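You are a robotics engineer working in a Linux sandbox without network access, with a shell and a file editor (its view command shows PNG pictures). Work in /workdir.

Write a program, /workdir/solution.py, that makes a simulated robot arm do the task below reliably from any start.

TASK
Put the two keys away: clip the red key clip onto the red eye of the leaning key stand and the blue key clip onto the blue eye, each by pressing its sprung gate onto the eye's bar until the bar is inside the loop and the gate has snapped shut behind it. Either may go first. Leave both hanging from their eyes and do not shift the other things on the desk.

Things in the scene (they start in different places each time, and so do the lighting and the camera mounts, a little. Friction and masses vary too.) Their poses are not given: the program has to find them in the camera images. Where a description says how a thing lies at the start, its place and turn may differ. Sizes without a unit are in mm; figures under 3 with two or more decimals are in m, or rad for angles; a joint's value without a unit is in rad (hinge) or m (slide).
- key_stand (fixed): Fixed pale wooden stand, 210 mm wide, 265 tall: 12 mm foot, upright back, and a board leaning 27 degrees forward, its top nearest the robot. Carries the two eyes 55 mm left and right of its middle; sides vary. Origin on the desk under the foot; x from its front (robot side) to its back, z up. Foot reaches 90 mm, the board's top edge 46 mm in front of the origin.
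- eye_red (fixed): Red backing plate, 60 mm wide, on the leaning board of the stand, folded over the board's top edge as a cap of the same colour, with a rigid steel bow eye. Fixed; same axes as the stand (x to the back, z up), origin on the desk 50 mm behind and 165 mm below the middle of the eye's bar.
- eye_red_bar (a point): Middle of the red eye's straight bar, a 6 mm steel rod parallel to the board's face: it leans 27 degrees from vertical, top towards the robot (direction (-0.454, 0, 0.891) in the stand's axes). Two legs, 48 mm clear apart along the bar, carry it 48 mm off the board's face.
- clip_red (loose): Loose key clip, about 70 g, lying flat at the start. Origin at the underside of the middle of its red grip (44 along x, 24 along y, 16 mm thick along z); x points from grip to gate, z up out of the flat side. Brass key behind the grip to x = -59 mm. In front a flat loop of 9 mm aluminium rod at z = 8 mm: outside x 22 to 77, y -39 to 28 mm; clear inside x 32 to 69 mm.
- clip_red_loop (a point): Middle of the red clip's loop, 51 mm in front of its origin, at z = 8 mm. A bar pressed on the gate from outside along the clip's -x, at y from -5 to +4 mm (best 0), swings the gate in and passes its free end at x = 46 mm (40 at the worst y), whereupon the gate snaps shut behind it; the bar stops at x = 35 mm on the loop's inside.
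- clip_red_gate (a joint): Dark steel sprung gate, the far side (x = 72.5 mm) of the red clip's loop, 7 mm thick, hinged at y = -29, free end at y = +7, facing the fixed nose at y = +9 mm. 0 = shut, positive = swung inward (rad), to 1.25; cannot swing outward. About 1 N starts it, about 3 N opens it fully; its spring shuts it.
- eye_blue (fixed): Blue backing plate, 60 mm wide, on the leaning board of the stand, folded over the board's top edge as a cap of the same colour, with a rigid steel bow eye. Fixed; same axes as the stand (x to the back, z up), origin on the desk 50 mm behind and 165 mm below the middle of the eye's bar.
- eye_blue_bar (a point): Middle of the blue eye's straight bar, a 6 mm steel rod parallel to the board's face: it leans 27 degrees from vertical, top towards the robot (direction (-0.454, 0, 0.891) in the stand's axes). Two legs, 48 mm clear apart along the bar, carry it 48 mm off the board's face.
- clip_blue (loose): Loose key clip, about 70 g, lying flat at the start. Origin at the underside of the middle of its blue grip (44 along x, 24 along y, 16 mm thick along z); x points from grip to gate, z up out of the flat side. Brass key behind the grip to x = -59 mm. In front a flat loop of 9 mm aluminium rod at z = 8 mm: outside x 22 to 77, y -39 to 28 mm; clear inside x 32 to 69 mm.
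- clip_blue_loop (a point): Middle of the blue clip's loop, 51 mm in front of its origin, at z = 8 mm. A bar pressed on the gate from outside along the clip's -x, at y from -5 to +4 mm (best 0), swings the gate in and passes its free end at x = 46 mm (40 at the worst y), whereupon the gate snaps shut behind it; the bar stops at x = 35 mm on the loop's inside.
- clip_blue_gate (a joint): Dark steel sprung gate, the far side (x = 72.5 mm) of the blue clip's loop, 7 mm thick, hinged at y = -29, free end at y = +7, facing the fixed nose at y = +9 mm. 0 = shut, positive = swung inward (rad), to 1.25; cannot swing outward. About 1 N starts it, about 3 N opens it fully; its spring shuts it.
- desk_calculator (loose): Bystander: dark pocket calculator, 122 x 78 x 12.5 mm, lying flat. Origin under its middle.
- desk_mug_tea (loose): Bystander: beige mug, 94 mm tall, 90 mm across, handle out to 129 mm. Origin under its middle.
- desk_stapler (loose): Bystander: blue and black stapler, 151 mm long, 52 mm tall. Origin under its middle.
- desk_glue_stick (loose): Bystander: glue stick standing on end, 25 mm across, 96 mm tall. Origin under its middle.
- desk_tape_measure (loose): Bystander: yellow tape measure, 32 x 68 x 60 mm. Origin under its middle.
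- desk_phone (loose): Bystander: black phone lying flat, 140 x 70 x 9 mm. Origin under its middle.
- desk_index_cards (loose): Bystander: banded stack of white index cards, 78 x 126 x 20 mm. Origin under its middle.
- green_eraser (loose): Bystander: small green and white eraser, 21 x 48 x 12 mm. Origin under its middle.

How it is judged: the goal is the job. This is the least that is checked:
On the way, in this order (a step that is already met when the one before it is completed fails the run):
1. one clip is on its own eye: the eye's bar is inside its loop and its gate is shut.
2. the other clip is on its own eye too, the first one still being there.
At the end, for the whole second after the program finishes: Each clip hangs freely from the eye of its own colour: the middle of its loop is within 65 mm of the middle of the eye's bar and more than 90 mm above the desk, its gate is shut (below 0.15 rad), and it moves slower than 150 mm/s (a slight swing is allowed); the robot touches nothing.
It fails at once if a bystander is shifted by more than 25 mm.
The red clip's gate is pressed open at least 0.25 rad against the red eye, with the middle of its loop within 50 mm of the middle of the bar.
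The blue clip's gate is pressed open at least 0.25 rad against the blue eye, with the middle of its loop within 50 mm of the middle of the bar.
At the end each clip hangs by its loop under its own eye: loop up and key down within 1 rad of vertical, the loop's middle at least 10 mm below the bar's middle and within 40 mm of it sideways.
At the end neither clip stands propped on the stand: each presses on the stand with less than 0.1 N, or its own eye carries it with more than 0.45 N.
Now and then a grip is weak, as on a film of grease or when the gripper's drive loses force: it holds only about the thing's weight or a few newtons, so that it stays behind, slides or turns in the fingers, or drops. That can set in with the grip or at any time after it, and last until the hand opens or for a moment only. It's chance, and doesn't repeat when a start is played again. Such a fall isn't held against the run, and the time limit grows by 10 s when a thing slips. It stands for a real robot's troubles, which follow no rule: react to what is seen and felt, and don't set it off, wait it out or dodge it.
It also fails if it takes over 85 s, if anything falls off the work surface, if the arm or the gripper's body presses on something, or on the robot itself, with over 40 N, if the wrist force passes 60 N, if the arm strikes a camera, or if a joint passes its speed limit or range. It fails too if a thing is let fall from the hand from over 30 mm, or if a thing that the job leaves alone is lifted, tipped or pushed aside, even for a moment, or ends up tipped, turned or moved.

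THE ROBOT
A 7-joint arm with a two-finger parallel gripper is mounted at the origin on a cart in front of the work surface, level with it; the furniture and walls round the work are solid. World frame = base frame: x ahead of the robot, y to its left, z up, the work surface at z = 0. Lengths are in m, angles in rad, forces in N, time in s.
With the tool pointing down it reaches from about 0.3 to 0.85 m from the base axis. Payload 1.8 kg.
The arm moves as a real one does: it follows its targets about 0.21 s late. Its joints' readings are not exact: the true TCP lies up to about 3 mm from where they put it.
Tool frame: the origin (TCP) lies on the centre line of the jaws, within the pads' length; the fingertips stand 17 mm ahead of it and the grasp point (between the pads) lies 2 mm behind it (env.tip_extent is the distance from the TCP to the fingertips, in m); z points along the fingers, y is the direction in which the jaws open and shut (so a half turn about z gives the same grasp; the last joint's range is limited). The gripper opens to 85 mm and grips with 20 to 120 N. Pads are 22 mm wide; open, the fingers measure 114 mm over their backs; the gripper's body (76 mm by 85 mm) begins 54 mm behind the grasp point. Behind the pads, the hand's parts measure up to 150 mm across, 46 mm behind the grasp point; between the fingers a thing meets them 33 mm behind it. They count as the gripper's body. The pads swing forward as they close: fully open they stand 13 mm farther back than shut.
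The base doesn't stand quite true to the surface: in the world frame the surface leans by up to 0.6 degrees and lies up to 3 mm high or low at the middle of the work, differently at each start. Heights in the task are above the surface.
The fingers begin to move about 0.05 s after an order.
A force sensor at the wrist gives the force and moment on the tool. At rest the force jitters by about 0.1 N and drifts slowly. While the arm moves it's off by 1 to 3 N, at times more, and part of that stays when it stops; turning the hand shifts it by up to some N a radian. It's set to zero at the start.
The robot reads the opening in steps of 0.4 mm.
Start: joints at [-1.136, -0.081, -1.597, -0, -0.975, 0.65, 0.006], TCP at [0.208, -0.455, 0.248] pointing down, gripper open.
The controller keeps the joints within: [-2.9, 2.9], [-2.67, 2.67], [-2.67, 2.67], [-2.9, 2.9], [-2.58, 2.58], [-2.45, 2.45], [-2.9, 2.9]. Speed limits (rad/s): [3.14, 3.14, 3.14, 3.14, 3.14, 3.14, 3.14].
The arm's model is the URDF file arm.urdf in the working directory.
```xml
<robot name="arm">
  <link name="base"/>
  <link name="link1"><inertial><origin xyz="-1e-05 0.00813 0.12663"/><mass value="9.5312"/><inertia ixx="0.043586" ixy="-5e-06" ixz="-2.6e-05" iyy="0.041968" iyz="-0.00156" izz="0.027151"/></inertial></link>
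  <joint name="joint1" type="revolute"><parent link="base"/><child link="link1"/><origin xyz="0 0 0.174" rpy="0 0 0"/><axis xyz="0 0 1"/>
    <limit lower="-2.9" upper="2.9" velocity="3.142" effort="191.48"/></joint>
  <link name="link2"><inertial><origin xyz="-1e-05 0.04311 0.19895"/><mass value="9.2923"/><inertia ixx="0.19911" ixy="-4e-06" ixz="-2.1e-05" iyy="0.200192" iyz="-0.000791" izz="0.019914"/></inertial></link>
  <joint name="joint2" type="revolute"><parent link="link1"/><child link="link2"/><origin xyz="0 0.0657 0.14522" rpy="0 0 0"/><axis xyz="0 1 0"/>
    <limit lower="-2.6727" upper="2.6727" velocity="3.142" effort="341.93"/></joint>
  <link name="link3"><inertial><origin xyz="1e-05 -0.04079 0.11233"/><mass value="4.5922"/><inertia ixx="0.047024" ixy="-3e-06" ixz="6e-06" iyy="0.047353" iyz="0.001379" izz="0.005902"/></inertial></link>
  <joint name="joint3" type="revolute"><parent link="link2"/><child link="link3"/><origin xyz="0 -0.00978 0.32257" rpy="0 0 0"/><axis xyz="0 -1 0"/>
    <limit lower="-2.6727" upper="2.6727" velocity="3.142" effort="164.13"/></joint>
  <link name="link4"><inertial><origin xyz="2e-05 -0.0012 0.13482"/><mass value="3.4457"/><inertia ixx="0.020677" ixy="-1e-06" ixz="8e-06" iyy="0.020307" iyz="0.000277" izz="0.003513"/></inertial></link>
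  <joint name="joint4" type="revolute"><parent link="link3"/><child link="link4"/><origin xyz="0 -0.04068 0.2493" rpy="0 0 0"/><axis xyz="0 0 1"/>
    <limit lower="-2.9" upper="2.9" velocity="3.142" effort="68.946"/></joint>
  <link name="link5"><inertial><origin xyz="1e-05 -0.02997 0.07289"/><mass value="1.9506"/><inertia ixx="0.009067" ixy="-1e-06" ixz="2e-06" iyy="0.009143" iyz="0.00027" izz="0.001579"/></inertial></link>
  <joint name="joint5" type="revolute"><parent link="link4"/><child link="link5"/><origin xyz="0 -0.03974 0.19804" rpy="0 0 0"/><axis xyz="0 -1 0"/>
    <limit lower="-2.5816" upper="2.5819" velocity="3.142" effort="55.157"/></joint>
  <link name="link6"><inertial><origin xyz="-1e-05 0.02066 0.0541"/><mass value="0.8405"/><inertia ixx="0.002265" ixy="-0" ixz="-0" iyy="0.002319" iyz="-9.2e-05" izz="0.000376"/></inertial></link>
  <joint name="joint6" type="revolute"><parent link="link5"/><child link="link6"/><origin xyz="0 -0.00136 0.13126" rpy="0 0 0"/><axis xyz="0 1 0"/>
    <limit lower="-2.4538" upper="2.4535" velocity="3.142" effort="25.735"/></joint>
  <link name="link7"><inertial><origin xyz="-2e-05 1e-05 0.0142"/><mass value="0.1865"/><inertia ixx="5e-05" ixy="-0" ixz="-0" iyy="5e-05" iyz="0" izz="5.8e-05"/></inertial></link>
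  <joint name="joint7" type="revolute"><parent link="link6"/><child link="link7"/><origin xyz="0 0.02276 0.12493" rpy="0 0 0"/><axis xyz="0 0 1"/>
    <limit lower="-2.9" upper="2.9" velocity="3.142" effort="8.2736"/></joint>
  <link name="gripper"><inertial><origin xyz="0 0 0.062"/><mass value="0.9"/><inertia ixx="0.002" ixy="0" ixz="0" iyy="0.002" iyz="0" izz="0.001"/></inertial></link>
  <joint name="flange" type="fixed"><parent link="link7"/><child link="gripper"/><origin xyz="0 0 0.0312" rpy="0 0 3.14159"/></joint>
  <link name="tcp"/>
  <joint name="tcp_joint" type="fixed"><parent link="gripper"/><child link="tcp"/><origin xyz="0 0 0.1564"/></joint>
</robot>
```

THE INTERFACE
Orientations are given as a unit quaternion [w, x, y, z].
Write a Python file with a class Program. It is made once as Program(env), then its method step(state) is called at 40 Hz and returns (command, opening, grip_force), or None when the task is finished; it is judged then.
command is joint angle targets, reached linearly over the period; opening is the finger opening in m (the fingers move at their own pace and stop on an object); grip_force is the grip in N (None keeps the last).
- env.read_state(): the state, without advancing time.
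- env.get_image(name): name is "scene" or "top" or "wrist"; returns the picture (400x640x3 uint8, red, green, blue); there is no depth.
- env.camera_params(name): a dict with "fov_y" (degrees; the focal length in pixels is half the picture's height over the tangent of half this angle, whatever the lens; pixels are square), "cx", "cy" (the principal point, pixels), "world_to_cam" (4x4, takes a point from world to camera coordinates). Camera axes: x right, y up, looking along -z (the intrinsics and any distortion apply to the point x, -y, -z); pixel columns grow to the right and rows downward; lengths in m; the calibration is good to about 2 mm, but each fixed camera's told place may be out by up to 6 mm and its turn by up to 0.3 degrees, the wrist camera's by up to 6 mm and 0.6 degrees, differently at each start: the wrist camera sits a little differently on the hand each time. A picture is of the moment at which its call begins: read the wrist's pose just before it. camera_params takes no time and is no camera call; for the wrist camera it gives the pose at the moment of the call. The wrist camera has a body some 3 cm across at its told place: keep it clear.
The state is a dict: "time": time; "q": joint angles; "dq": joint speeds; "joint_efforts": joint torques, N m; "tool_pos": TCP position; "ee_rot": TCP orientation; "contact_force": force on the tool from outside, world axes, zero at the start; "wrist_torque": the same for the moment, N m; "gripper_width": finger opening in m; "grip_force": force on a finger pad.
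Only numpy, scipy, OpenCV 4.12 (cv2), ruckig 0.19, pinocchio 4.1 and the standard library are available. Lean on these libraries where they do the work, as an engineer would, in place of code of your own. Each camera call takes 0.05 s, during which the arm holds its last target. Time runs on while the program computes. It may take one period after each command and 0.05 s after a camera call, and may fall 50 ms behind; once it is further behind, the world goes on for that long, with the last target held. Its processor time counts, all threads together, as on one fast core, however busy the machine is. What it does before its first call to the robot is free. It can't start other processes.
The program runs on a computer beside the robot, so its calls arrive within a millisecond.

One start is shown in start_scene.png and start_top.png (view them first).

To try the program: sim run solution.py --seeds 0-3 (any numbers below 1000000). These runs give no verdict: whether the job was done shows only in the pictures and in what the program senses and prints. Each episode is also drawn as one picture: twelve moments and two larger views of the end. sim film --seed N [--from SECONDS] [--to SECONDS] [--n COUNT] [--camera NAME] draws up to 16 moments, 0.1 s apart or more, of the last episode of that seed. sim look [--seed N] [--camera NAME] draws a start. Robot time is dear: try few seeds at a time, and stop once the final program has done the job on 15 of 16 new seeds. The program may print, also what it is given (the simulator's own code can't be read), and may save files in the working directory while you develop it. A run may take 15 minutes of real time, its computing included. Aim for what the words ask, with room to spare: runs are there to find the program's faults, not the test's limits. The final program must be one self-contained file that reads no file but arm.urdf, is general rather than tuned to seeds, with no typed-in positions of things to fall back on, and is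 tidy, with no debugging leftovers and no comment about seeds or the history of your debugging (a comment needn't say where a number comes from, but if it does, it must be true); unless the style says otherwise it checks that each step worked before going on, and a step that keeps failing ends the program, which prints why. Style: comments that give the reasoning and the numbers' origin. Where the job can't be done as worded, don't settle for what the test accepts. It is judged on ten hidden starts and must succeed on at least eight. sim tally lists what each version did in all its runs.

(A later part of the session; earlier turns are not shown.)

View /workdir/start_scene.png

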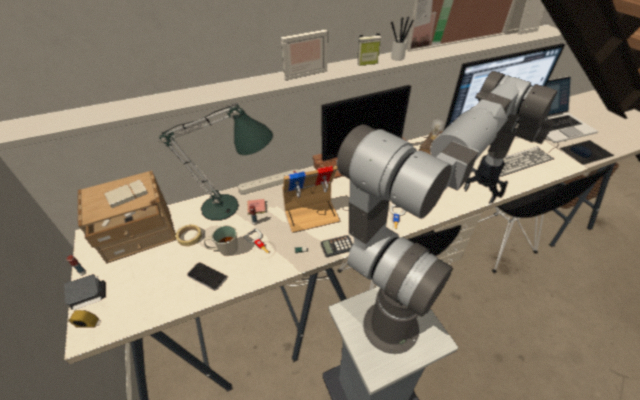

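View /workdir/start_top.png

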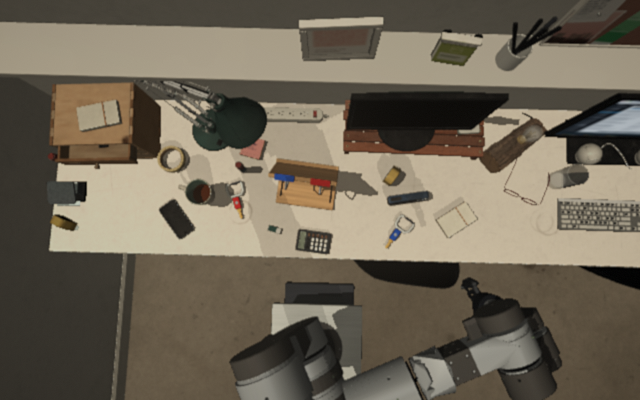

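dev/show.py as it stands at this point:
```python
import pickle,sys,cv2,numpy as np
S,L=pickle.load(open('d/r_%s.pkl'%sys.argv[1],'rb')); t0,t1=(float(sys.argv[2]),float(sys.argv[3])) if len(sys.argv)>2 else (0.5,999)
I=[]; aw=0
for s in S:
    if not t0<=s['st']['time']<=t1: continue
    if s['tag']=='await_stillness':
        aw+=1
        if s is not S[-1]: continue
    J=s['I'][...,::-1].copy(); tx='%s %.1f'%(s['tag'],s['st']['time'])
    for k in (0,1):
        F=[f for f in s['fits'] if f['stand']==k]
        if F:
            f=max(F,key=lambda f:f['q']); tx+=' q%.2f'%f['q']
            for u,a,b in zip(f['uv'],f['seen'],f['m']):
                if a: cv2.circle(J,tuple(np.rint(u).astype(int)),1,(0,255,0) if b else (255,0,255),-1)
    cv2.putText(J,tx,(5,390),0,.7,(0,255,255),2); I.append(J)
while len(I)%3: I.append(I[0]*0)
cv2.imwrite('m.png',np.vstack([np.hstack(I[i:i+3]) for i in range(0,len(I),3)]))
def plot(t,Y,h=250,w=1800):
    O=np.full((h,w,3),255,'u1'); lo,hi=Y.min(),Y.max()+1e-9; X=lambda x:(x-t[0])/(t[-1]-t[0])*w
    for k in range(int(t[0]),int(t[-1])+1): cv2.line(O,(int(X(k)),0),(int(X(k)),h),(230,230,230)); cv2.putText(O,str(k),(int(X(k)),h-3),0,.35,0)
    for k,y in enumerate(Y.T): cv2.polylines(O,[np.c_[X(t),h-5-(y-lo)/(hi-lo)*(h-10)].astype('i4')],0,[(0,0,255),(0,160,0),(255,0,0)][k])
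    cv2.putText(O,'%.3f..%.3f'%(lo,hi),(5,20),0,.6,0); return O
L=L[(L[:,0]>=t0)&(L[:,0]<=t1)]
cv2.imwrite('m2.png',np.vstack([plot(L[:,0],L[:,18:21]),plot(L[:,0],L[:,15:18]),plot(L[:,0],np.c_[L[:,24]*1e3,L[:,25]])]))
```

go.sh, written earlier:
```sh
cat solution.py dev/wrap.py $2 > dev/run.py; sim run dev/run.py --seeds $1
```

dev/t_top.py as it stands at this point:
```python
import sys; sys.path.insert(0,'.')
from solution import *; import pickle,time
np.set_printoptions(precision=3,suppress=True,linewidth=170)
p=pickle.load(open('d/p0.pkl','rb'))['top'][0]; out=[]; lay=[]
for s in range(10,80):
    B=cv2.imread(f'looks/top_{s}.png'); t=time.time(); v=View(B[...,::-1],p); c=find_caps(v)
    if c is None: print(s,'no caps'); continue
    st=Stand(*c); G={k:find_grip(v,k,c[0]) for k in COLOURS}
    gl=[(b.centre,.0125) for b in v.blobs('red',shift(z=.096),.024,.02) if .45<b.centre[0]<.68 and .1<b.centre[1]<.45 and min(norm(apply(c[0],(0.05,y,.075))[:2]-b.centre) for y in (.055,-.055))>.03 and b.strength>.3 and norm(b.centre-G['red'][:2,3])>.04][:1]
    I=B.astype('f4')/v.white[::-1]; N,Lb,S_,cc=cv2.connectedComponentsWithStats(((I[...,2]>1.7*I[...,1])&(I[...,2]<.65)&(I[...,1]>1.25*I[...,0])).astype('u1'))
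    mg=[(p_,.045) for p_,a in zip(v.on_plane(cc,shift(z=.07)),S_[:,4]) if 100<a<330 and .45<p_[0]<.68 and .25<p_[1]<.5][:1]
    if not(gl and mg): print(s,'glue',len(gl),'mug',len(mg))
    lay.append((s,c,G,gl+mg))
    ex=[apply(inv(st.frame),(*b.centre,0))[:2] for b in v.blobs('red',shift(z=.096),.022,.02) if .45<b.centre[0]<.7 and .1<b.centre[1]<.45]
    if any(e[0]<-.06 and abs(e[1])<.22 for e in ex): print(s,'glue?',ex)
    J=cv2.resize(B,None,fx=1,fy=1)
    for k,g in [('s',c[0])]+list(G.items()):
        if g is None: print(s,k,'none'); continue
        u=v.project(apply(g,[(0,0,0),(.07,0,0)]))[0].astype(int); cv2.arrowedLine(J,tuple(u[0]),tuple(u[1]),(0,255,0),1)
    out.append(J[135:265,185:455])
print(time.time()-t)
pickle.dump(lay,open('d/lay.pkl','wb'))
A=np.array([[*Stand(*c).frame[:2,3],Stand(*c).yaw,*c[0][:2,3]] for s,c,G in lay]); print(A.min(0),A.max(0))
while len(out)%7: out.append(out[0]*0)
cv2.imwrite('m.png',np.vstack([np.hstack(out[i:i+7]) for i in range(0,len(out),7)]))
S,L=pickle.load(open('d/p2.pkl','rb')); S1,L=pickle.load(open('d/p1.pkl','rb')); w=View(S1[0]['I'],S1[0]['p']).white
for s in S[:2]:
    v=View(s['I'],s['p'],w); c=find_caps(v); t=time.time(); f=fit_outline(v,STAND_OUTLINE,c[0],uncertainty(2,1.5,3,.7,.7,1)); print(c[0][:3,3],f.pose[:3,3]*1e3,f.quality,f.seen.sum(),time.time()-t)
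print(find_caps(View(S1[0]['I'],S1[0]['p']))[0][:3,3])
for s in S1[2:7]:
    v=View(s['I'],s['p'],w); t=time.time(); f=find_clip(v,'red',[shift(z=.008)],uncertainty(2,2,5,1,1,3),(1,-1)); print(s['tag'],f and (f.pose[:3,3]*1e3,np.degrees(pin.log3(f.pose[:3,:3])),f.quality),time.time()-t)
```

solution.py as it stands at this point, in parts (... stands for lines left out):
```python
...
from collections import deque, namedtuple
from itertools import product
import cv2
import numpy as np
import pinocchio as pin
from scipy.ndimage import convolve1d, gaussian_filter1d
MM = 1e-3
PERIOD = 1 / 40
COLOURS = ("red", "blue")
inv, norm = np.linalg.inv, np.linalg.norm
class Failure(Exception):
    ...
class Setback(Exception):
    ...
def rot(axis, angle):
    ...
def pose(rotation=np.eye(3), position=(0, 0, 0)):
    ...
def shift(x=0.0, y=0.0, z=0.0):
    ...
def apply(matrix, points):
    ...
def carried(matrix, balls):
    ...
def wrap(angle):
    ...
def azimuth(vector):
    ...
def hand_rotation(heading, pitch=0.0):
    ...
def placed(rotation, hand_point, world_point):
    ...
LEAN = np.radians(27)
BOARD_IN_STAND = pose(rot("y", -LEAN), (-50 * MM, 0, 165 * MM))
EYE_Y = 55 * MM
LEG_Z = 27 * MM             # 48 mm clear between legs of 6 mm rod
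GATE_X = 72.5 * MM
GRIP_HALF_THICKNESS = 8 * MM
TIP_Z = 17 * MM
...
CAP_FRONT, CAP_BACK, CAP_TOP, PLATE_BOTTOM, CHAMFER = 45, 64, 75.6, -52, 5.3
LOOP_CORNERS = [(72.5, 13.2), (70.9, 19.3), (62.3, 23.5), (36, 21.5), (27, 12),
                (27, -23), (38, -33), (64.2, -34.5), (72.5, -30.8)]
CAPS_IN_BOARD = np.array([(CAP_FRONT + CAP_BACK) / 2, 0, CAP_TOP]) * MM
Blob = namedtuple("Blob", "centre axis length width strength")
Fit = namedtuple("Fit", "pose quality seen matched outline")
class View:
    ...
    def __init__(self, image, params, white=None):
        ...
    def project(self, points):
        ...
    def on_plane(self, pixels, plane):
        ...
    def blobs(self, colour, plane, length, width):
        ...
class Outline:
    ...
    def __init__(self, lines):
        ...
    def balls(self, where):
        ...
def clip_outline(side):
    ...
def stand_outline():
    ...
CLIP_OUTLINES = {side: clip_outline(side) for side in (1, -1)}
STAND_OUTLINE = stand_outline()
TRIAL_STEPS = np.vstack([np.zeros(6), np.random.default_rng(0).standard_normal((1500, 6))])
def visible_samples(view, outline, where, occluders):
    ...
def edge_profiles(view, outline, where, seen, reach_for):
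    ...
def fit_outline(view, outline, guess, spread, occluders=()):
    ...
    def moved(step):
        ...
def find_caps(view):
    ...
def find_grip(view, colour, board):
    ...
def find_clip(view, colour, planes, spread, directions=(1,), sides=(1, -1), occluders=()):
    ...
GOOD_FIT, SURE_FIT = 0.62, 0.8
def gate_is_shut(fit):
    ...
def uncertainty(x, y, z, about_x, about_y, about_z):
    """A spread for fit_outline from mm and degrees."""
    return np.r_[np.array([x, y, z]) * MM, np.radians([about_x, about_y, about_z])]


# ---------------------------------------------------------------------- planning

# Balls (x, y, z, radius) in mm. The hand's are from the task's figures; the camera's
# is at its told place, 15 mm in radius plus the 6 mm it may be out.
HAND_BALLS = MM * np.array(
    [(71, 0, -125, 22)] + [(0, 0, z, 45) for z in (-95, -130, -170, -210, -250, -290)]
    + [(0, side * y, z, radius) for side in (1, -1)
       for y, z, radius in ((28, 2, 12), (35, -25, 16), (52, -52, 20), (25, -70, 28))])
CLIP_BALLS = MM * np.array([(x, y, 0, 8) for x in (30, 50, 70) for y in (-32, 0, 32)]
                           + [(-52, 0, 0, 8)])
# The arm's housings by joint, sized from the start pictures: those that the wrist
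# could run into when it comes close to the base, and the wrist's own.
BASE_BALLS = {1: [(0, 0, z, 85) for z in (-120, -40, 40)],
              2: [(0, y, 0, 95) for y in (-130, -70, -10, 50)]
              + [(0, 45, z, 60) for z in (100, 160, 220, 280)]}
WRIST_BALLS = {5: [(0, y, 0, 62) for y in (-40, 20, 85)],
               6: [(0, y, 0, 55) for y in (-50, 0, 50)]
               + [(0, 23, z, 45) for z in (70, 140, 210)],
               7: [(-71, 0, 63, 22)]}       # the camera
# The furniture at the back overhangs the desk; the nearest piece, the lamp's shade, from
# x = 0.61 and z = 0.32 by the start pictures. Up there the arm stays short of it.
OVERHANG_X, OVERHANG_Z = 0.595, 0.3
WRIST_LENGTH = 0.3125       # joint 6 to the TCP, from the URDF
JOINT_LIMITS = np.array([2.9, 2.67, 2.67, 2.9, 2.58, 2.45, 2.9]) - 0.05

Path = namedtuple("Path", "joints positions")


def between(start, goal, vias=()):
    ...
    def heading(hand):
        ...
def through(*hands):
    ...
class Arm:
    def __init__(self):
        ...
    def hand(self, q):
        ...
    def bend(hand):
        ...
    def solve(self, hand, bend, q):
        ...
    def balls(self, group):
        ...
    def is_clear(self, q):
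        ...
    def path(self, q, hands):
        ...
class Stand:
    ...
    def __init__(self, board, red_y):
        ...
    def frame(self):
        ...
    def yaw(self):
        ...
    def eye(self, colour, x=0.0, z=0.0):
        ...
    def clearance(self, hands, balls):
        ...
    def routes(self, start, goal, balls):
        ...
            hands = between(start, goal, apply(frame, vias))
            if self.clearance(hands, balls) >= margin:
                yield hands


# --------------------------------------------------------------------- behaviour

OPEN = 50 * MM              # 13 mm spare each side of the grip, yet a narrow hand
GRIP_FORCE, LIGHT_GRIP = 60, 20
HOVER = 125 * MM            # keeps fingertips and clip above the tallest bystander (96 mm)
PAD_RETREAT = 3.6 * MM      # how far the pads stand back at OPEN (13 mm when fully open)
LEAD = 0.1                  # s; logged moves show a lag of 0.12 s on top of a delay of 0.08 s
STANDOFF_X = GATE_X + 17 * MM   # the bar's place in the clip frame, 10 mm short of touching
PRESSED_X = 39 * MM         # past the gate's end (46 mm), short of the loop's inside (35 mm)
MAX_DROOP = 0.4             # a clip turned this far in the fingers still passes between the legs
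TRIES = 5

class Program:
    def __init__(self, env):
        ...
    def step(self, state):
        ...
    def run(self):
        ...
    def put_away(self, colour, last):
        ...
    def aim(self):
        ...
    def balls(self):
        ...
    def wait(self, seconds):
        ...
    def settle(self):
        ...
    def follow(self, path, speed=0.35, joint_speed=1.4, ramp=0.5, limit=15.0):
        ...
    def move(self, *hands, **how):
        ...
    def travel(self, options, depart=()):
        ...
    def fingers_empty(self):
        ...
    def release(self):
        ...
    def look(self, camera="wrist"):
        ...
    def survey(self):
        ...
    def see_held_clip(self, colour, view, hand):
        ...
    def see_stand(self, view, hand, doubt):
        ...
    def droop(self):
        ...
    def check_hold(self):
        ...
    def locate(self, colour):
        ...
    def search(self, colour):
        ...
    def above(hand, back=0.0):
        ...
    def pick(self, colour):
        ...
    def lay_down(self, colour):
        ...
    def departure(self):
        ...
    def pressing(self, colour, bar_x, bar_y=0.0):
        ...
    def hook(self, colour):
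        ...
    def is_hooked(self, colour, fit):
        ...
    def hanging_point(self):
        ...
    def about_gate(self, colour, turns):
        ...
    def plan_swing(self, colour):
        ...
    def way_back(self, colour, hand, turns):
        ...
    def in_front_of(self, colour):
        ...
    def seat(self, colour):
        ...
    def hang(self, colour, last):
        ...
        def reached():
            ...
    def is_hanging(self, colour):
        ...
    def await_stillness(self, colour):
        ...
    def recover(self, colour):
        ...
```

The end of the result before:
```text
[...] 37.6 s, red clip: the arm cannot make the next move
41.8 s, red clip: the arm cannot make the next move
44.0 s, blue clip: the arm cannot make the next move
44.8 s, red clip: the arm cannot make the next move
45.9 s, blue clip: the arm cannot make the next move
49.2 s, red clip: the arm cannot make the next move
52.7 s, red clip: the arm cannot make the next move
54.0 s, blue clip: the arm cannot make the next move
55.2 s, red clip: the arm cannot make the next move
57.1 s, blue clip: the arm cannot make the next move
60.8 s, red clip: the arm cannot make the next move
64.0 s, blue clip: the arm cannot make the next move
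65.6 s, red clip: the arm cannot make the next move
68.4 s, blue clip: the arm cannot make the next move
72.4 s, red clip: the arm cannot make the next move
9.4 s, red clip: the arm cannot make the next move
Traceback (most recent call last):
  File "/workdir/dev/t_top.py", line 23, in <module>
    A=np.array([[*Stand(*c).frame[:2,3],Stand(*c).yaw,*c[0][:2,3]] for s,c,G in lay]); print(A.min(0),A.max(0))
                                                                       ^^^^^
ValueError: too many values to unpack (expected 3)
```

```bash
cd /workdir; sed -i 's/for s,c,G in lay\]/for s,c,G,_ in lay]/' dev/t_top.py; cat > dev/a8.py <<'E'
import sys; sys.path.insert(0,'.')
from solution import *; import pickle
np.set_printoptions(precision=3,suppress=True,linewidth=170)
D=pickle.load(open('d/p0.pkl','rb'))
P=np.stack(np.meshgrid(np.arange(.55,.8,.004),np.arange(.1,.34,.004),np.arange(.25,.52,.004),indexing='ij'),-1).reshape(-1,3); ok=np.ones(len(P),bool)
for n in('top','scene'):
    p,I=D[n]; v=View(I,p); J=cv2.GaussianBlur(I,(0,0),.7).astype('f4'); m=(J[...,1]>J[...,0]*1.08)&(J.sum(2)<230)
    u=np.rint(v.project(P)[0]).astype(int); ok&=m[u[:,1],u[:,0]]
Q=P[ok]
for z in np.arange(.26,.5,.02):
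    q=Q[abs(Q[:,2]-z)<.003]
    if len(q): print('%.2f'%z,len(q),q.min(0)[:2],q.max(0)[:2])
lay=pickle.load(open('d/lay.pkl','rb')); o=[]
for s,c,G,_ in lay:
    cam=apply(c[0],(.071-.039+.003,.055,.125+.01)); o.append((norm(Q-cam,axis=1).min(),s,*cam))
print(np.array(sorted(o)[:5]))
E
python3 dev/a8.py
```

```text
0.26 399 [0.746 0.184] [0.798 0.276]
0.28 666 [0.722 0.176] [0.79 0.28]
0.30 959 [0.694 0.172] [0.782 0.284]
0.32 1274 [0.666 0.164] [0.774 0.288]
0.34 1612 [0.638 0.16 ] [0.77  0.288]
0.36 1909 [0.618 0.16 ] [0.762 0.292]
0.38 1986 [0.61 0.16] [0.754 0.296]
0.40 1865 [0.594 0.164] [0.75 0.3 ]
0.42 1616 [0.586 0.176] [0.742 0.304]
0.44 1322 [0.578 0.184] [0.738 0.304]
0.46 1003 [0.55  0.196] [0.722 0.308]
0.48 672 [0.55  0.212] [0.722 0.304]
[[ 0.096 23.     0.613  0.112  0.301]
 [ 0.099 58.     0.573  0.15   0.301]
 [ 0.102 27.     0.605  0.11   0.301]
 [ 0.109 51.     0.595  0.107  0.301]
 [ 0.109 72.     0.562  0.145  0.301]]
```

```bash
cd /workdir; python3 - <<'E'
s=open('solution.py').read()
s=s.replace('''# The furniture at the back overhangs the desk; the nearest piece, the lamp's shade, from
# x = 0.61 and z = 0.32 by the start pictures. Up there the arm stays short of it.
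OVERHANG_X, OVERHANG_Z = 0.595, 0.3''','''# The fixed furniture at the back overhangs the desk. By the two fixed cameras' pictures the
# nearest piece, the lamp's shade, comes to about x = 0.61 at z = 0.38 and falls back below
# that. This is the arm's limit of reach up there.
OVERHANG_X, OVERHANG_Z = 0.595, 0.34''')
s=s.replace('''OPEN = 50 * MM              # 13 mm spare each side of the grip, yet a narrow hand''','''OPEN = 44 * MM              # 10 mm spare each side of the grip, yet a narrow hand''')
s=s.replace('''PAD_RETREAT = 3.6 * MM      # how far the pads stand back at OPEN (13 mm when fully open)''','''PAD_RETREAT = 2.6 * MM      # the pads' arc at OPEN, estimated from its 13 mm when fully open''')
open('solution.py','w').write(s)
E
OMP_NUM_THREADS=1 python3 dev/mock.py | grep -v '^Both' | grep -v "\[0, 'g0', 'p65[^']*', 'g0', 'p65" | cut -c1-150; for s in 71 55 27; do sh dev/go.sh $s; done
```

```text
10 T31.8 cpu0.2 v1.4 by1.000 r0.000 t0.0 b0 stand0.025 xmin0.43 [0, 'g6', 'p70 tw-0.33', 'g0', 'p65 tw-0.15'] 
47 T30.1 cpu0.3 v1.4 by0.019 r0.045 t21.2 b13 stand0.025 xmin0.45 [0, 'g6', 'p70 tw-0.25', 'g6', 'p70 tw-0.08'] 
53 T31.9 cpu0.1 v1.4 by0.025 r0.013 t23.0 b22 stand0.014 xmin0.40 [0, 'g0', 'p65 tw-0.56', 'g6', 'p70 tw-0.35'] 
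55 T31.9 cpu0.0 v1.4 by-0.008 r0.013 t5.9 b13 stand0.021 xmin0.41 [0, 'g6', 'p70 tw-0.46', 'g0', 'p65 tw-0.27'] 
60 T32.7 cpu0.1 v1.4 by0.072 r0.013 t7.1 b21 stand0.018 xmin0.35 [0, 'g6', 'p70 tw-0.59', 'g0', 'p65 tw0.40'] 
70 T33.7 cpu0.1 v1.4 by0.028 r0.013 t7.3 b23 stand0.018 xmin0.39 [0, 'g6', 'p70 tw0.57', 'g0', 'p65 tw0.36'] 
71 T32.2 cpu0.1 v1.4 by1.000 r0.000 t0.0 b0 stand0.014 xmin0.45 [0, 'g0', 'p65 tw-0.56', 'g11', 'p70 tw-0.37'] 
76 T30.9 cpu0.0 v1.4 by0.036 r0.013 t21.6 b13 stand0.018 xmin0.40 [0, 'g0', 'p65 tw-0.50', 'g6', 'p70 tw-0.30'] 
seed 71: ran (38.76 s, 0.13 s of it while the program computed)
  peaks (forces smoothed over 0.04 s; joint_speed as a share of its limit): {'wrist_N': 11.54, 'joint_speed': 0.45}
  printed:
    6.4 stopped {'speed': 0.015, 'ramp': 0.2, 'limit': 3} [-0.3  1.5  9.5] [ 470.9 -405.7   15.2]
    8.0 pick held [ 1.  -0.5 10.4] droop -2.1 q0.99 gate True bar [-117.2  399.   123.3] F[ 1.2 -0.1 -0.3] grip61
    10.3 hook held [ 1.2 -0.6 10.2] droop -1.3 q1.00 gate True bar [89.9  1.3  1.3] F[-0.6  1.  -1.1] grip61
    12.3 hook held [ 1.2 -0.5 10.4] droop -1.3 q1.00 gate True bar [39.2 -0.2  0.7] F[-0.8  1.  -0.5] grip61
         stand True [ 0.6  1.9 -0.5] q0.97 n31
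    15.7 hang held [ 1.2 -0.5 10.2] droop -1.2 q1.00 gate True bar [ 62.8 -15.2  12.9] F[-0.9  1.3 -1. ] grip61
         stand True [5.6 0.3 2.3] q0.84 n96
    23.4 stopped {'speed': 0.015, 'ramp': 0.2, 'limit': 3} [-1.6  0.7  6.2] [550.7 307.6  11.5]
    24.9 pick held [ 1.2 -0.5 14.1] droop 9.9 q0.93 gate True bar [ -55.6 -184.1  127.1] F[-1.   0.6 -1.4] grip61
    26.6 hook held [ 1.4 -0.5 13.7] droop 10.6 q0.97 gate True bar [91.9  0.  -1.7] F[ 0.   1.2 -0.2] grip61
    28.6 hook held [ 1.4 -0.5 13.7] droop 10.7 q0.98 gate True bar [39.5 -0.3 -3.5] F[-0.4  1.1 -0.8] grip61
         stand True [ 1.  -1.1  0.5] q0.96 n52
    31.7 hang held [ 1.4 -0.5 13.7] droop 10.4 q1.00 gate True bar [ 60.6 -12.   13. ] F[-0.6  1.2 -0.8] grip61
         stand True [4.8 1.5 2.9] q0.78 n138
    Both clips hang on their eyes at 37.4 s.
    saved r_4
seed 71 drawn, picture: /workdir/pics/film_9_71.png
1 run
seed 55: ran (37.83 s)
  peaks (forces smoothed over 0.04 s; joint_speed as a share of its limit): {'wrist_N': 10.3, 'joint_speed': 0.45}
  printed:
    6.2 stopped {'speed': 0.015, 'ramp': 0.2, 'limit': 3} [-0.5  1.   3.7] [540.5 262.4  16.2]
    7.8 pick held [-0.  -1.6  8.4] droop 10.9 q0.99 gate True bar [ 136.1 -232.6  124.3] F[ 0.2  0.9 -0.6] grip61
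    9.9 hook held [ 0.3 -1.7  7.9] droop 12.0 q0.97 gate True bar [90.6 -0.9 -2.9] F[ 0.2  0.7 -0.1] grip61
    11.8 hook held [ 0.1 -1.7  8.2] droop 11.9 q0.98 gate True bar [40.1 -0.1 -3.8] F[-0.2  0.9 -1.1] grip61
         stand True [-0.5  1.2 -0.1] q0.98 n53
    15.1 hang held [ 0.1 -1.6  8. ] droop 12.0 q1.00 gate True bar [ 60.7 -13.4  12.5] F[ 0.1  0.5 -0.3] grip61
         stand True [1.9 1.6 4.4] q0.86 n111
    22.9 stopped {'speed': 0.015, 'ramp': 0.2, 'limit': 3} [-1.2  1.6  8.6] [ 426.8 -281.3   16.9]
    24.5 pick held [ 1.9 -1.7  6.7] droop -1.0 q0.90 gate True bar [308.1 285.9 117.8] F[0.1 0.6 0.2] grip61
    27.1 hook held [ 2.2 -1.6  6.2] droop -0.5 q1.00 gate True bar [89.3 -0.6 -0.4] F[-0.1  1.  -0.7] grip61
    29.0 hook held [ 2.  -1.7  6.3] droop -0.4 q0.98 gate True bar [39.  -0.1  0.3] F[-0.3  0.7 -1. ] grip61
         stand True [ 1.6 -0.5  0.3] q0.93 n29
    31.8 hang held [ 2.  -1.6  6.3] droop -0.7 q1.00 gate True bar [ 61.8 -10.3  14.9] F[-0.2  0.7 -0.2] grip61
         stand True [1.6 1.3 4.5] q0.74 n113
    Both clips hang on their eyes at 36.5 s.
    saved r_5
seed 55 drawn, picture: /workdir/pics/film_10_55.png
1 run
seed 27: ran (38.74 s, 0.29 s of it while the program computed)
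  peaks (forces smoothed over 0.04 s; joint_speed as a share of its limit): {'wrist_N': 10.57, 'joint_speed': 0.45}
  printed:
    5.8 stopped {'speed': 0.015, 'ramp': 0.2, 'limit': 3} [-0.7  1.2  4.8] [430.6 314.4  19. ]
    7.5 pick held [ 0.8  3.1 12.3] droop -0.0 q1.00 gate True bar [ -36.7 -381.4  119.8] F[-0.5  2.2 -0. ] grip33
    9.5 hook held [ 0.8  3.1 12.1] droop -0.0 q1.00 gate True bar [90.4 -1.8 -0.5] F[-0.1  1.3 -0.2] grip33
    11.4 hook held [ 0.7  3.2 12.3] droop -0.2 q0.97 gate True bar [39.3 -0.1  0.2] F[-0.5  1.3 -0.7] grip33
         stand True [-0.1  2.  -0.7] q0.98 n50
    14.7 hang held [ 0.7  3.1 12.2] droop -0.3 q0.98 gate True bar [ 62.2 -14.7  13. ] F[0.1 0.9 0.1] grip33
         stand True [ 3.8 -0.8  5. ] q0.80 n105
    22.7 stopped {'speed': 0.015, 'ramp': 0.2, 'limit': 3} [-0.9  1.7  5.8] [ 404.5 -376.9   14.7]
    24.3 pick held [ 0.9  3.2 12.4] droop -0.9 q0.94 gate True bar [194.7 497.9 121.8] F[1.  1.3 0.4] grip61
    26.9 hook held [ 1.1  3.2 12.1] droop -0.6 q0.99 gate True bar [89.1  1.9 -0.4] F[-0.   1.  -0.1] grip61
    28.8 hook held [ 1.1  3.2 12.2] droop -0.4 q0.98 gate True bar [38.9 -0.1  0.5] F[-0.2  1.4 -0.4] grip61
         stand True [ 1.1 -0.9 -0.2] q0.66 n47
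    31.7 hang held [ 1.   3.2 11.9] droop -0.5 q0.98 gate True bar [ 61.1 -12.   14.2] F[-0.8  0.7  0.3] grip61
         stand True [3.9 0.  6. ] q0.77 n124
    Both clips hang on their eyes at 37.4 s.
    saved r_6
seed 27 drawn, picture: /workdir/pics/film_11_27.png
1 run
```

```bash
cd /workdir; cat > dev/a9.py <<'E'
import sys; sys.path.insert(0,'.')
from solution import *; import pickle
np.set_printoptions(precision=1,suppress=True,linewidth=170)
for r in sys.argv[1:]:
    S,L=pickle.load(open(f'd/r_{r}.pkl','rb'))
    for s in S:
        st=[f for f in s['fits'] if f['stand']]
        if st: B=st[-1]['pose']
        if s['tag']=='is_hanging' and s['fits']:
            f=max(s['fits'],key=lambda f:f['q']); print(r,'q%.2f'%f['q'],apply(inv(B)@f['pose'],(GATE_X,-.003,0))*1e3,'up %.2f'%f['pose'][2,0])
E
python3 dev/a9.py 0 1 2 3 4 5 6
cat > dev/inj.py <<'E'
_P2=Program
class Program(_P2):
    # FAULTS: list of (phase, occurrence, delay, extra opening, duration)
    def __init__(s,env): super().__init__(env); s.cnt={}; s.ev=[]
    def mark(s,n):
        s.cnt[n]=s.cnt.get(n,0)+1
        for p,k,d,x,T in FAULTS:
            if p==n and k==s.cnt[n]:
                if p=='off': s.stand.board=s.stand.board@shift(y=x)
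                else: s.ev.append((s.state['time']+d,s.state['time']+d+T,x))
    def hook(s,c): s.mark('hook'); s.mark('off'); yield from super().hook(c)
    def hang(s,c,last): s.mark('hang'); yield from super().hang(c,last)
    def follow(s,*a,**k):
        if k.get('speed')==.035: s.mark('press')
        return (yield from super().follow(*a,**k))
    def step(s,st):
        r=super().step(st)
        for a,b,x in s.ev:
            if r and a<=st['time']<b and r[1]==0: r=(r[0],.024+x,r[2])
        return r
E
t(){ (cat dev/inj.py; echo "FAULTS=$2") > dev/f.py; sh dev/go.sh $1 dev/f.py; }; t 2 "[('hook',1,1.3,.001,.5),('off',3,0,.0065,0)]"
```

```text
0 q0.95 [  5.9  56.2 -19.4] up 0.97
0 q0.97 [  6.2 -53.7 -20.2] up 0.98
1 q0.68 [  26.1 -110.9   -5.1] up -0.01
1 q0.91 [  4.2  54.7 -19. ] up 0.98
2 q0.63 [11.8  2.8 22.3] up 0.23
2 q0.77 [  6.3  54.8 -29.4] up 1.00
2 q0.84 [  6.5  57.  -19.9] up 0.99
2 q0.67 [21.   0.5  3.5] up -0.01
2 q0.97 [  6.2 -54.6 -19.4] up 0.99
3 q0.64 [-12.2 -49.1   2.3] up 0.89
3 q0.71 [-3.  59.1 -8.5] up 0.95
4 q0.63 [ -4.6 -95.1  32.3] up 0.29
4 q0.64 [13.   2.3  5.6] up 0.05
4 q0.98 [  5.3  57.6 -19. ] up 0.97
5 q0.83 [  4.8 -53.2 -17.4] up 0.96
5 q0.59 [19.5 -1.9  4.8] up 0.02
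5 q0.98 [  6.   54.8 -19.8] up 1.00
6 q0.70 [  8.3 -98.9  17.8] up 0.06
6 q0.66 [ 25.2 -98.4   9.7] up 0.10
6 q0.81 [17.9  1.8  4.8] up 0.03
6 q0.98 [  6.3  55.8 -19.3] up 0.99
seed 2: ran (48.2 s, 0.1 s of it while the program computed)
  peaks (forces smoothed over 0.04 s; joint_speed as a share of its limit): {'wrist_N': 15.23, 'joint_speed': 0.45}
  printed:
    6.1 stopped {'speed': 0.015, 'ramp': 0.2, 'limit': 3} [-1.4  0.6  4.7] [425.7 275.4  16.3]
    7.7 pick held [ 2.2  0.6 11.1] droop -0.1 q1.00 gate True bar [-191.4 -253.8  125.3] F[ 0.9  1.1 -0.3] grip61
    9.6 s, red clip: it dropped from the fingers
    16.6 stopped {'speed': 0.015, 'ramp': 0.2, 'limit': 3} [-0.   0.7  5.1] [458.6  49.8  16.9]
    17.7 stopped {'ramp': 0.35} [ 0.1  0.6 -2.2] [458.2  48.6  18.9]
    18.2 pick held [-1.3  0.5  9.7] droop -3.6 q0.91 gate True bar [ 21.1 -90.2 158.4] F[ 0.   0.8 -0.6] grip32
    20.6 hook held [-1.2  0.5  9.4] droop -4.2 q0.97 gate True bar [91.2 -0.1 -0.3] F[-0.2  0.3 -1.1] grip32
    22.6 hook held [-1.4  0.5  9.7] droop -4.0 q0.97 gate True bar [39.3  0.   1.9] F[-0.1 -0.4 -1. ] grip32
         stand True [ 0.   1.2 -1.3] q1.00 n47
    24.9 hang held [-1.2  0.5  9.4] droop -3.5 q0.98 gate True bar [62.4 -4.1 16.9] F[-0.1  0.3 -0.3] grip32
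         stand True [4.8 2.2 1.2] q0.86 n112
    32.5 stopped {'speed': 0.015, 'ramp': 0.2, 'limit': 3} [-1.2  0.6  7.3] [ 435.9 -192.9   13.1]
    34.0 pick held [ 1.8  0.5 11.1] droop 0.3 q0.97 gate True bar [ 21.2 301.3 120.8] F[ 1.6 -0.  -0.1] grip61
    36.3 hook held [ 1.8  0.5 11.1] droop -0.1 q1.00 gate True bar [90.   1.2 -1.8] F[-0.2  0.5 -0.5] grip61
    38.3 hook held [ 1.8  0.5 11.2] droop 0.1 q0.95 gate True bar [38.5 -0.8 -0.1] F[-0.3  0.1 -0.9] grip61
         stand False [ 2.1 -0.6 -0.2] q0.45 n31
    40.3 hang held [ 2.   0.5 10.9] droop 0.4 q1.00 gate True bar [61.  -3.8 16.1] F[-0.4  0.3 -0.6] grip61
         stand True [ 4.6 -5.   1.1] q0.81 n106
    Both clips hang on their eyes at 46.9 s.
    saved r_7
seed 2 drawn, picture: /workdir/pics/film_12_2.png
1 run
```

```bash
cd /workdir; python3 dev/show.py 3 14 17;  cp m.png m3.png; python3 dev/show.py 3 29 32; cp m.png m4.png;  python3 dev/show.py 7 8 19; python3 -c "
import cv2,numpy as np
a,b,c=[cv2.imread(f) for f in('m.png','m3.png','m4.png')]; cv2.imwrite('m.png',np.vstack([a,b,c]))"
```

View /workdir/m.png

View /workdir/m2.png

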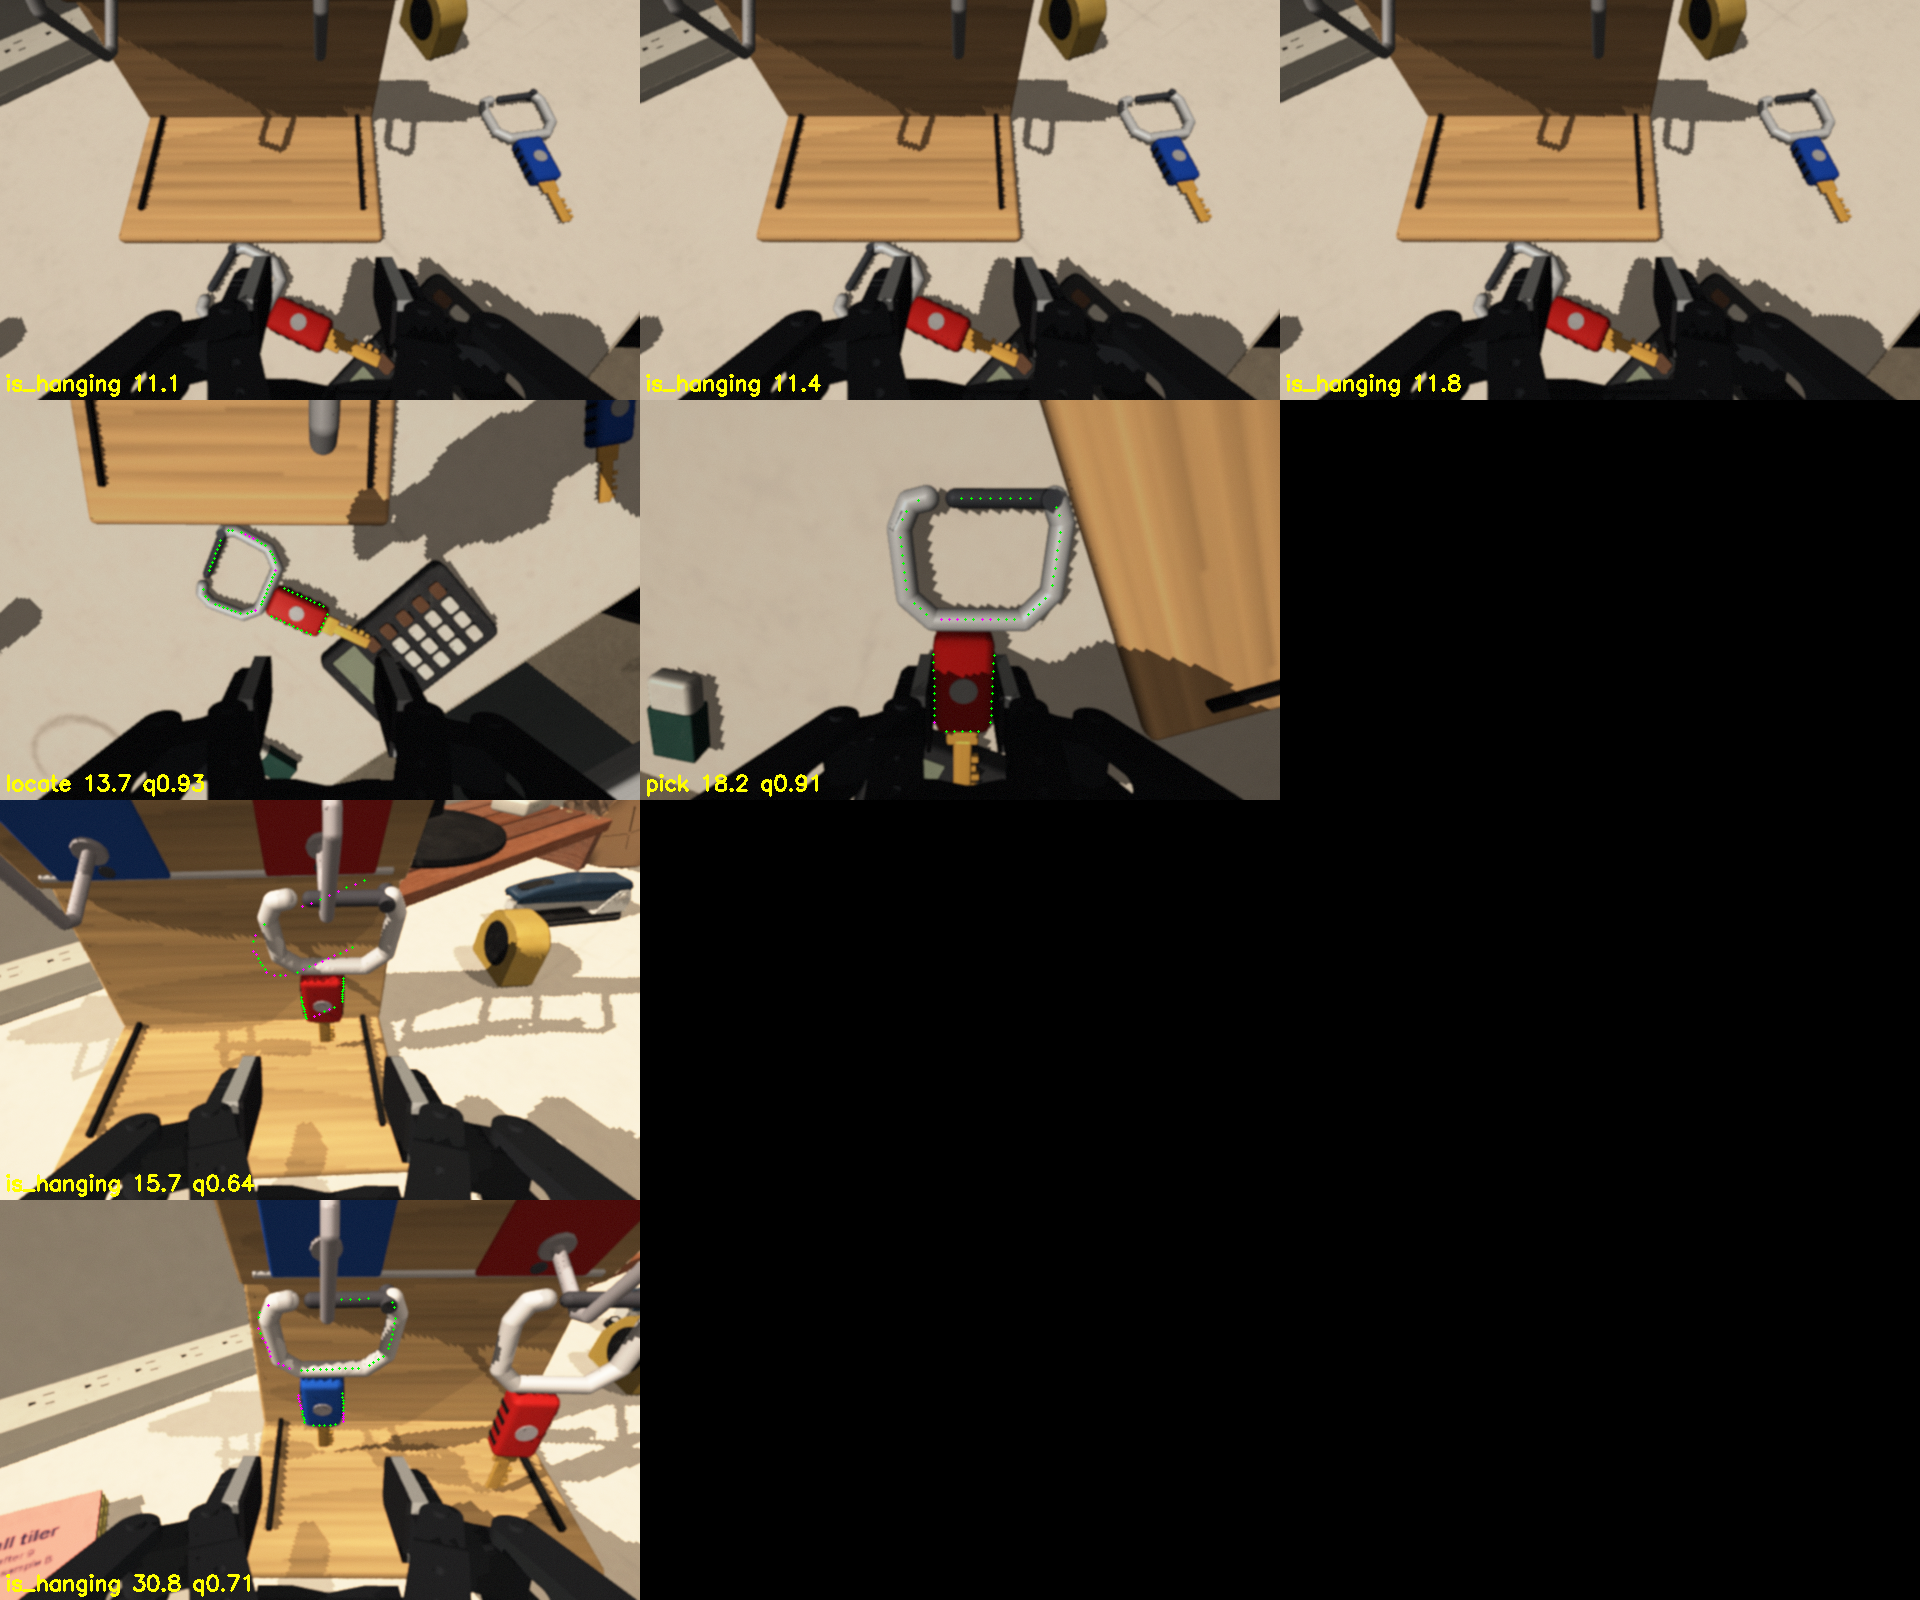

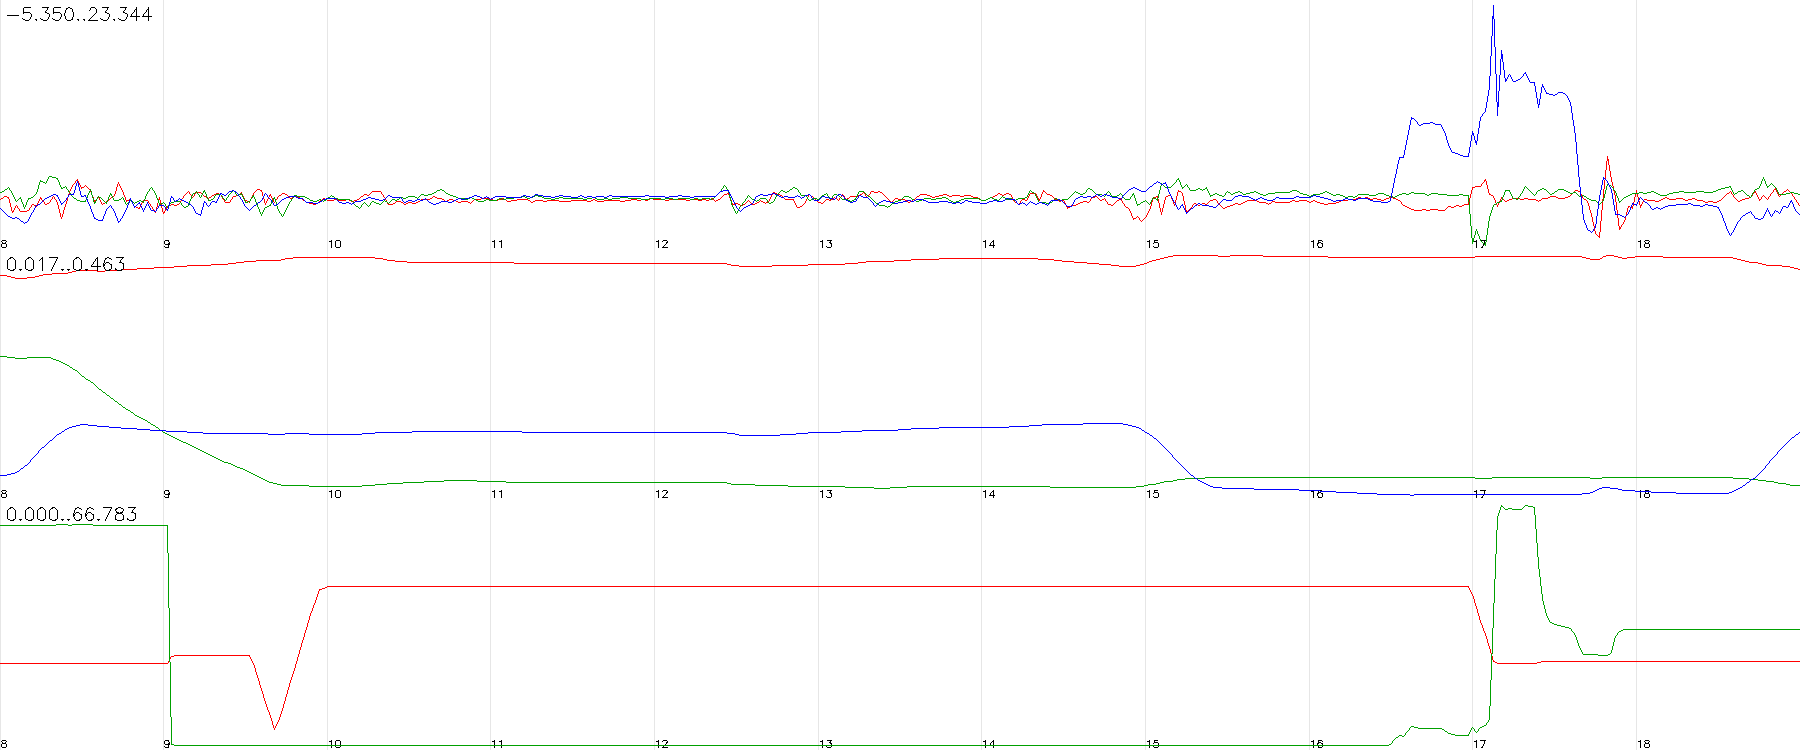

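```bash
cd /workdir; cat > dev/a10.py <<'E'
import sys; sys.path.insert(0,'.')
import pickle,numpy as np,types
np.set_printoptions(precision=2,suppress=True,linewidth=170)
S,L=pickle.load(open('d/r_7.pkl','rb')); print(L[(L[:,0]>16.4)&(L[:,0]<17.3)][::2][:,[0,17,20,24]]*[1,1e3,1,1e3])
src=open('solution.py').read()
for th in(.07,.12,.17,.22):
    m=types.ModuleType('m'); exec(src.replace('at > 0.07','(at > %f) & (at >= np.maximum(before, after))'%th),m.__dict__); R={}
    for r in range(8):
        S,L=pickle.load(open(f'd/r_{r}.pkl','rb')); w=m.View(S[0]['I'],S[0]['p']).white
        for s in S[1:]:
            if not s['fits']: continue
            v=m.View(s['I'],s['p'],w)
            for f in s['fits']:
                o=m.STAND_OUTLINE if f['stand'] else m.CLIP_OUTLINES[f['side']]
                g=m.fit_outline(v,o,f['guess'],f['spread'],f['occ'])
                if f['stand']: k='stand '+s['tag']
                elif g.seen.mean()<.6: continue
                else: k='clip %s %s'%(s['tag'],'true' if f['q']>.83 else 'false')
                R.setdefault(k,[]).append(g.quality)
    print(th)
    for k in sorted(R): a=np.sort(R[k]); print('  ',k,len(a),a[-4:] if 'false' in k else a[:4])
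E
python3 dev/a10.py
```

```text
[[16.43 18.44 -0.14 44.05]
 [16.48 17.7  -0.26 44.05]
 [16.52 16.98  2.38 44.05]
 [16.57 16.87  5.07 44.05]
 [16.62 16.7   9.9  44.05]
 [16.68 16.72  8.97 44.05]
 [16.73 16.72  9.22 44.05]
 [16.77 16.72  9.04 44.05]
 [16.82 16.74  8.2  44.05]
 [16.88 16.84  5.72 44.05]
 [16.93 16.84  5.39 44.05]
 [16.98 16.85  5.24 44.05]
 [17.02 17.32  6.71 38.3 ]
 [17.07 17.71 10.65 30.64]
 [17.12 18.09 23.34 23.36]
 [17.18 18.26 17.88 22.6 ]
 [17.23 18.29 15.   22.6 ]
 [17.27 18.3  14.29 22.6 ]]
0.07
   clip hang true 16 [0.86 0.91 0.94 0.94]
   clip hook true 32 [0.84 0.87 0.87 0.88]
   clip is_hanging false 100 [0.63 0.63 0.65 0.65]
   clip is_hanging true 9 [0.64 0.74 0.76 0.78]
   clip locate false 51 [0.57 0.57 0.58 0.65]
   clip locate true 17 [0.78 0.78 0.81 0.81]
   clip pick true 17 [0.83 0.84 0.86 0.88]
   stand hang 16 [0.62 0.66 0.7  0.71]
   stand hook 18 [0.42 0.53 0.8  0.85]
   stand survey 8 [0.69 0.78 0.82 0.88]
0.12
   clip hang true 16 [0.86 0.91 0.94 0.94]
   clip hook true 32 [0.84 0.87 0.87 0.88]
   clip is_hanging false 100 [0.58 0.59 0.6  0.65]
   clip is_hanging true 9 [0.64 0.74 0.78 0.81]
   clip locate false 51 [0.54 0.54 0.54 0.57]
   clip locate true 17 [0.77 0.78 0.81 0.83]
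   clip pick true 17 [0.83 0.84 0.86 0.88]
   stand hang 16 [0.56 0.62 0.65 0.66]
   stand hook 18 [0.34 0.39 0.8  0.83]
   stand survey 8 [0.69 0.78 0.82 0.88]
0.17
   clip hang true 16 [0.86 0.91 0.93 0.94]
   clip hook true 32 [0.82 0.84 0.87 0.87]
   clip is_hanging false 100 [0.58 0.59 0.6  0.65]
   clip is_hanging true 9 [0.61 0.74 0.74 0.86]
   clip locate false 51 [0.49 0.51 0.51 0.51]
   clip locate true 17 [0.55 0.55 0.59 0.61]
   clip pick true 17 [0.78 0.84 0.84 0.84]
   stand hang 16 [0.61 0.62 0.62 0.67]
   stand hook 18 [0.32 0.47 0.77 0.78]
   stand survey 8 [0.69 0.78 0.82 0.87]
0.22
   clip hang true 16 [0.86 0.91 0.91 0.91]
   clip hook true 32 [0.74 0.75 0.8  0.84]
   clip is_hanging false 100 [0.57 0.58 0.58 0.6 ]
   clip is_hanging true 9 [0.67 0.73 0.83 0.86]
   clip locate false 51 [0.48 0.49 0.51 0.51]
   clip locate true 17 [0.48 0.49 0.51 0.51]
   clip pick true 17 [0.59 0.59 0.62 0.64]
   stand hang 16 [0.55 0.57 0.63 0.66]
   stand hook 18 [0.23 0.43 0.62 0.64]
   stand survey 8 [0.69 0.77 0.82 0.86]
```

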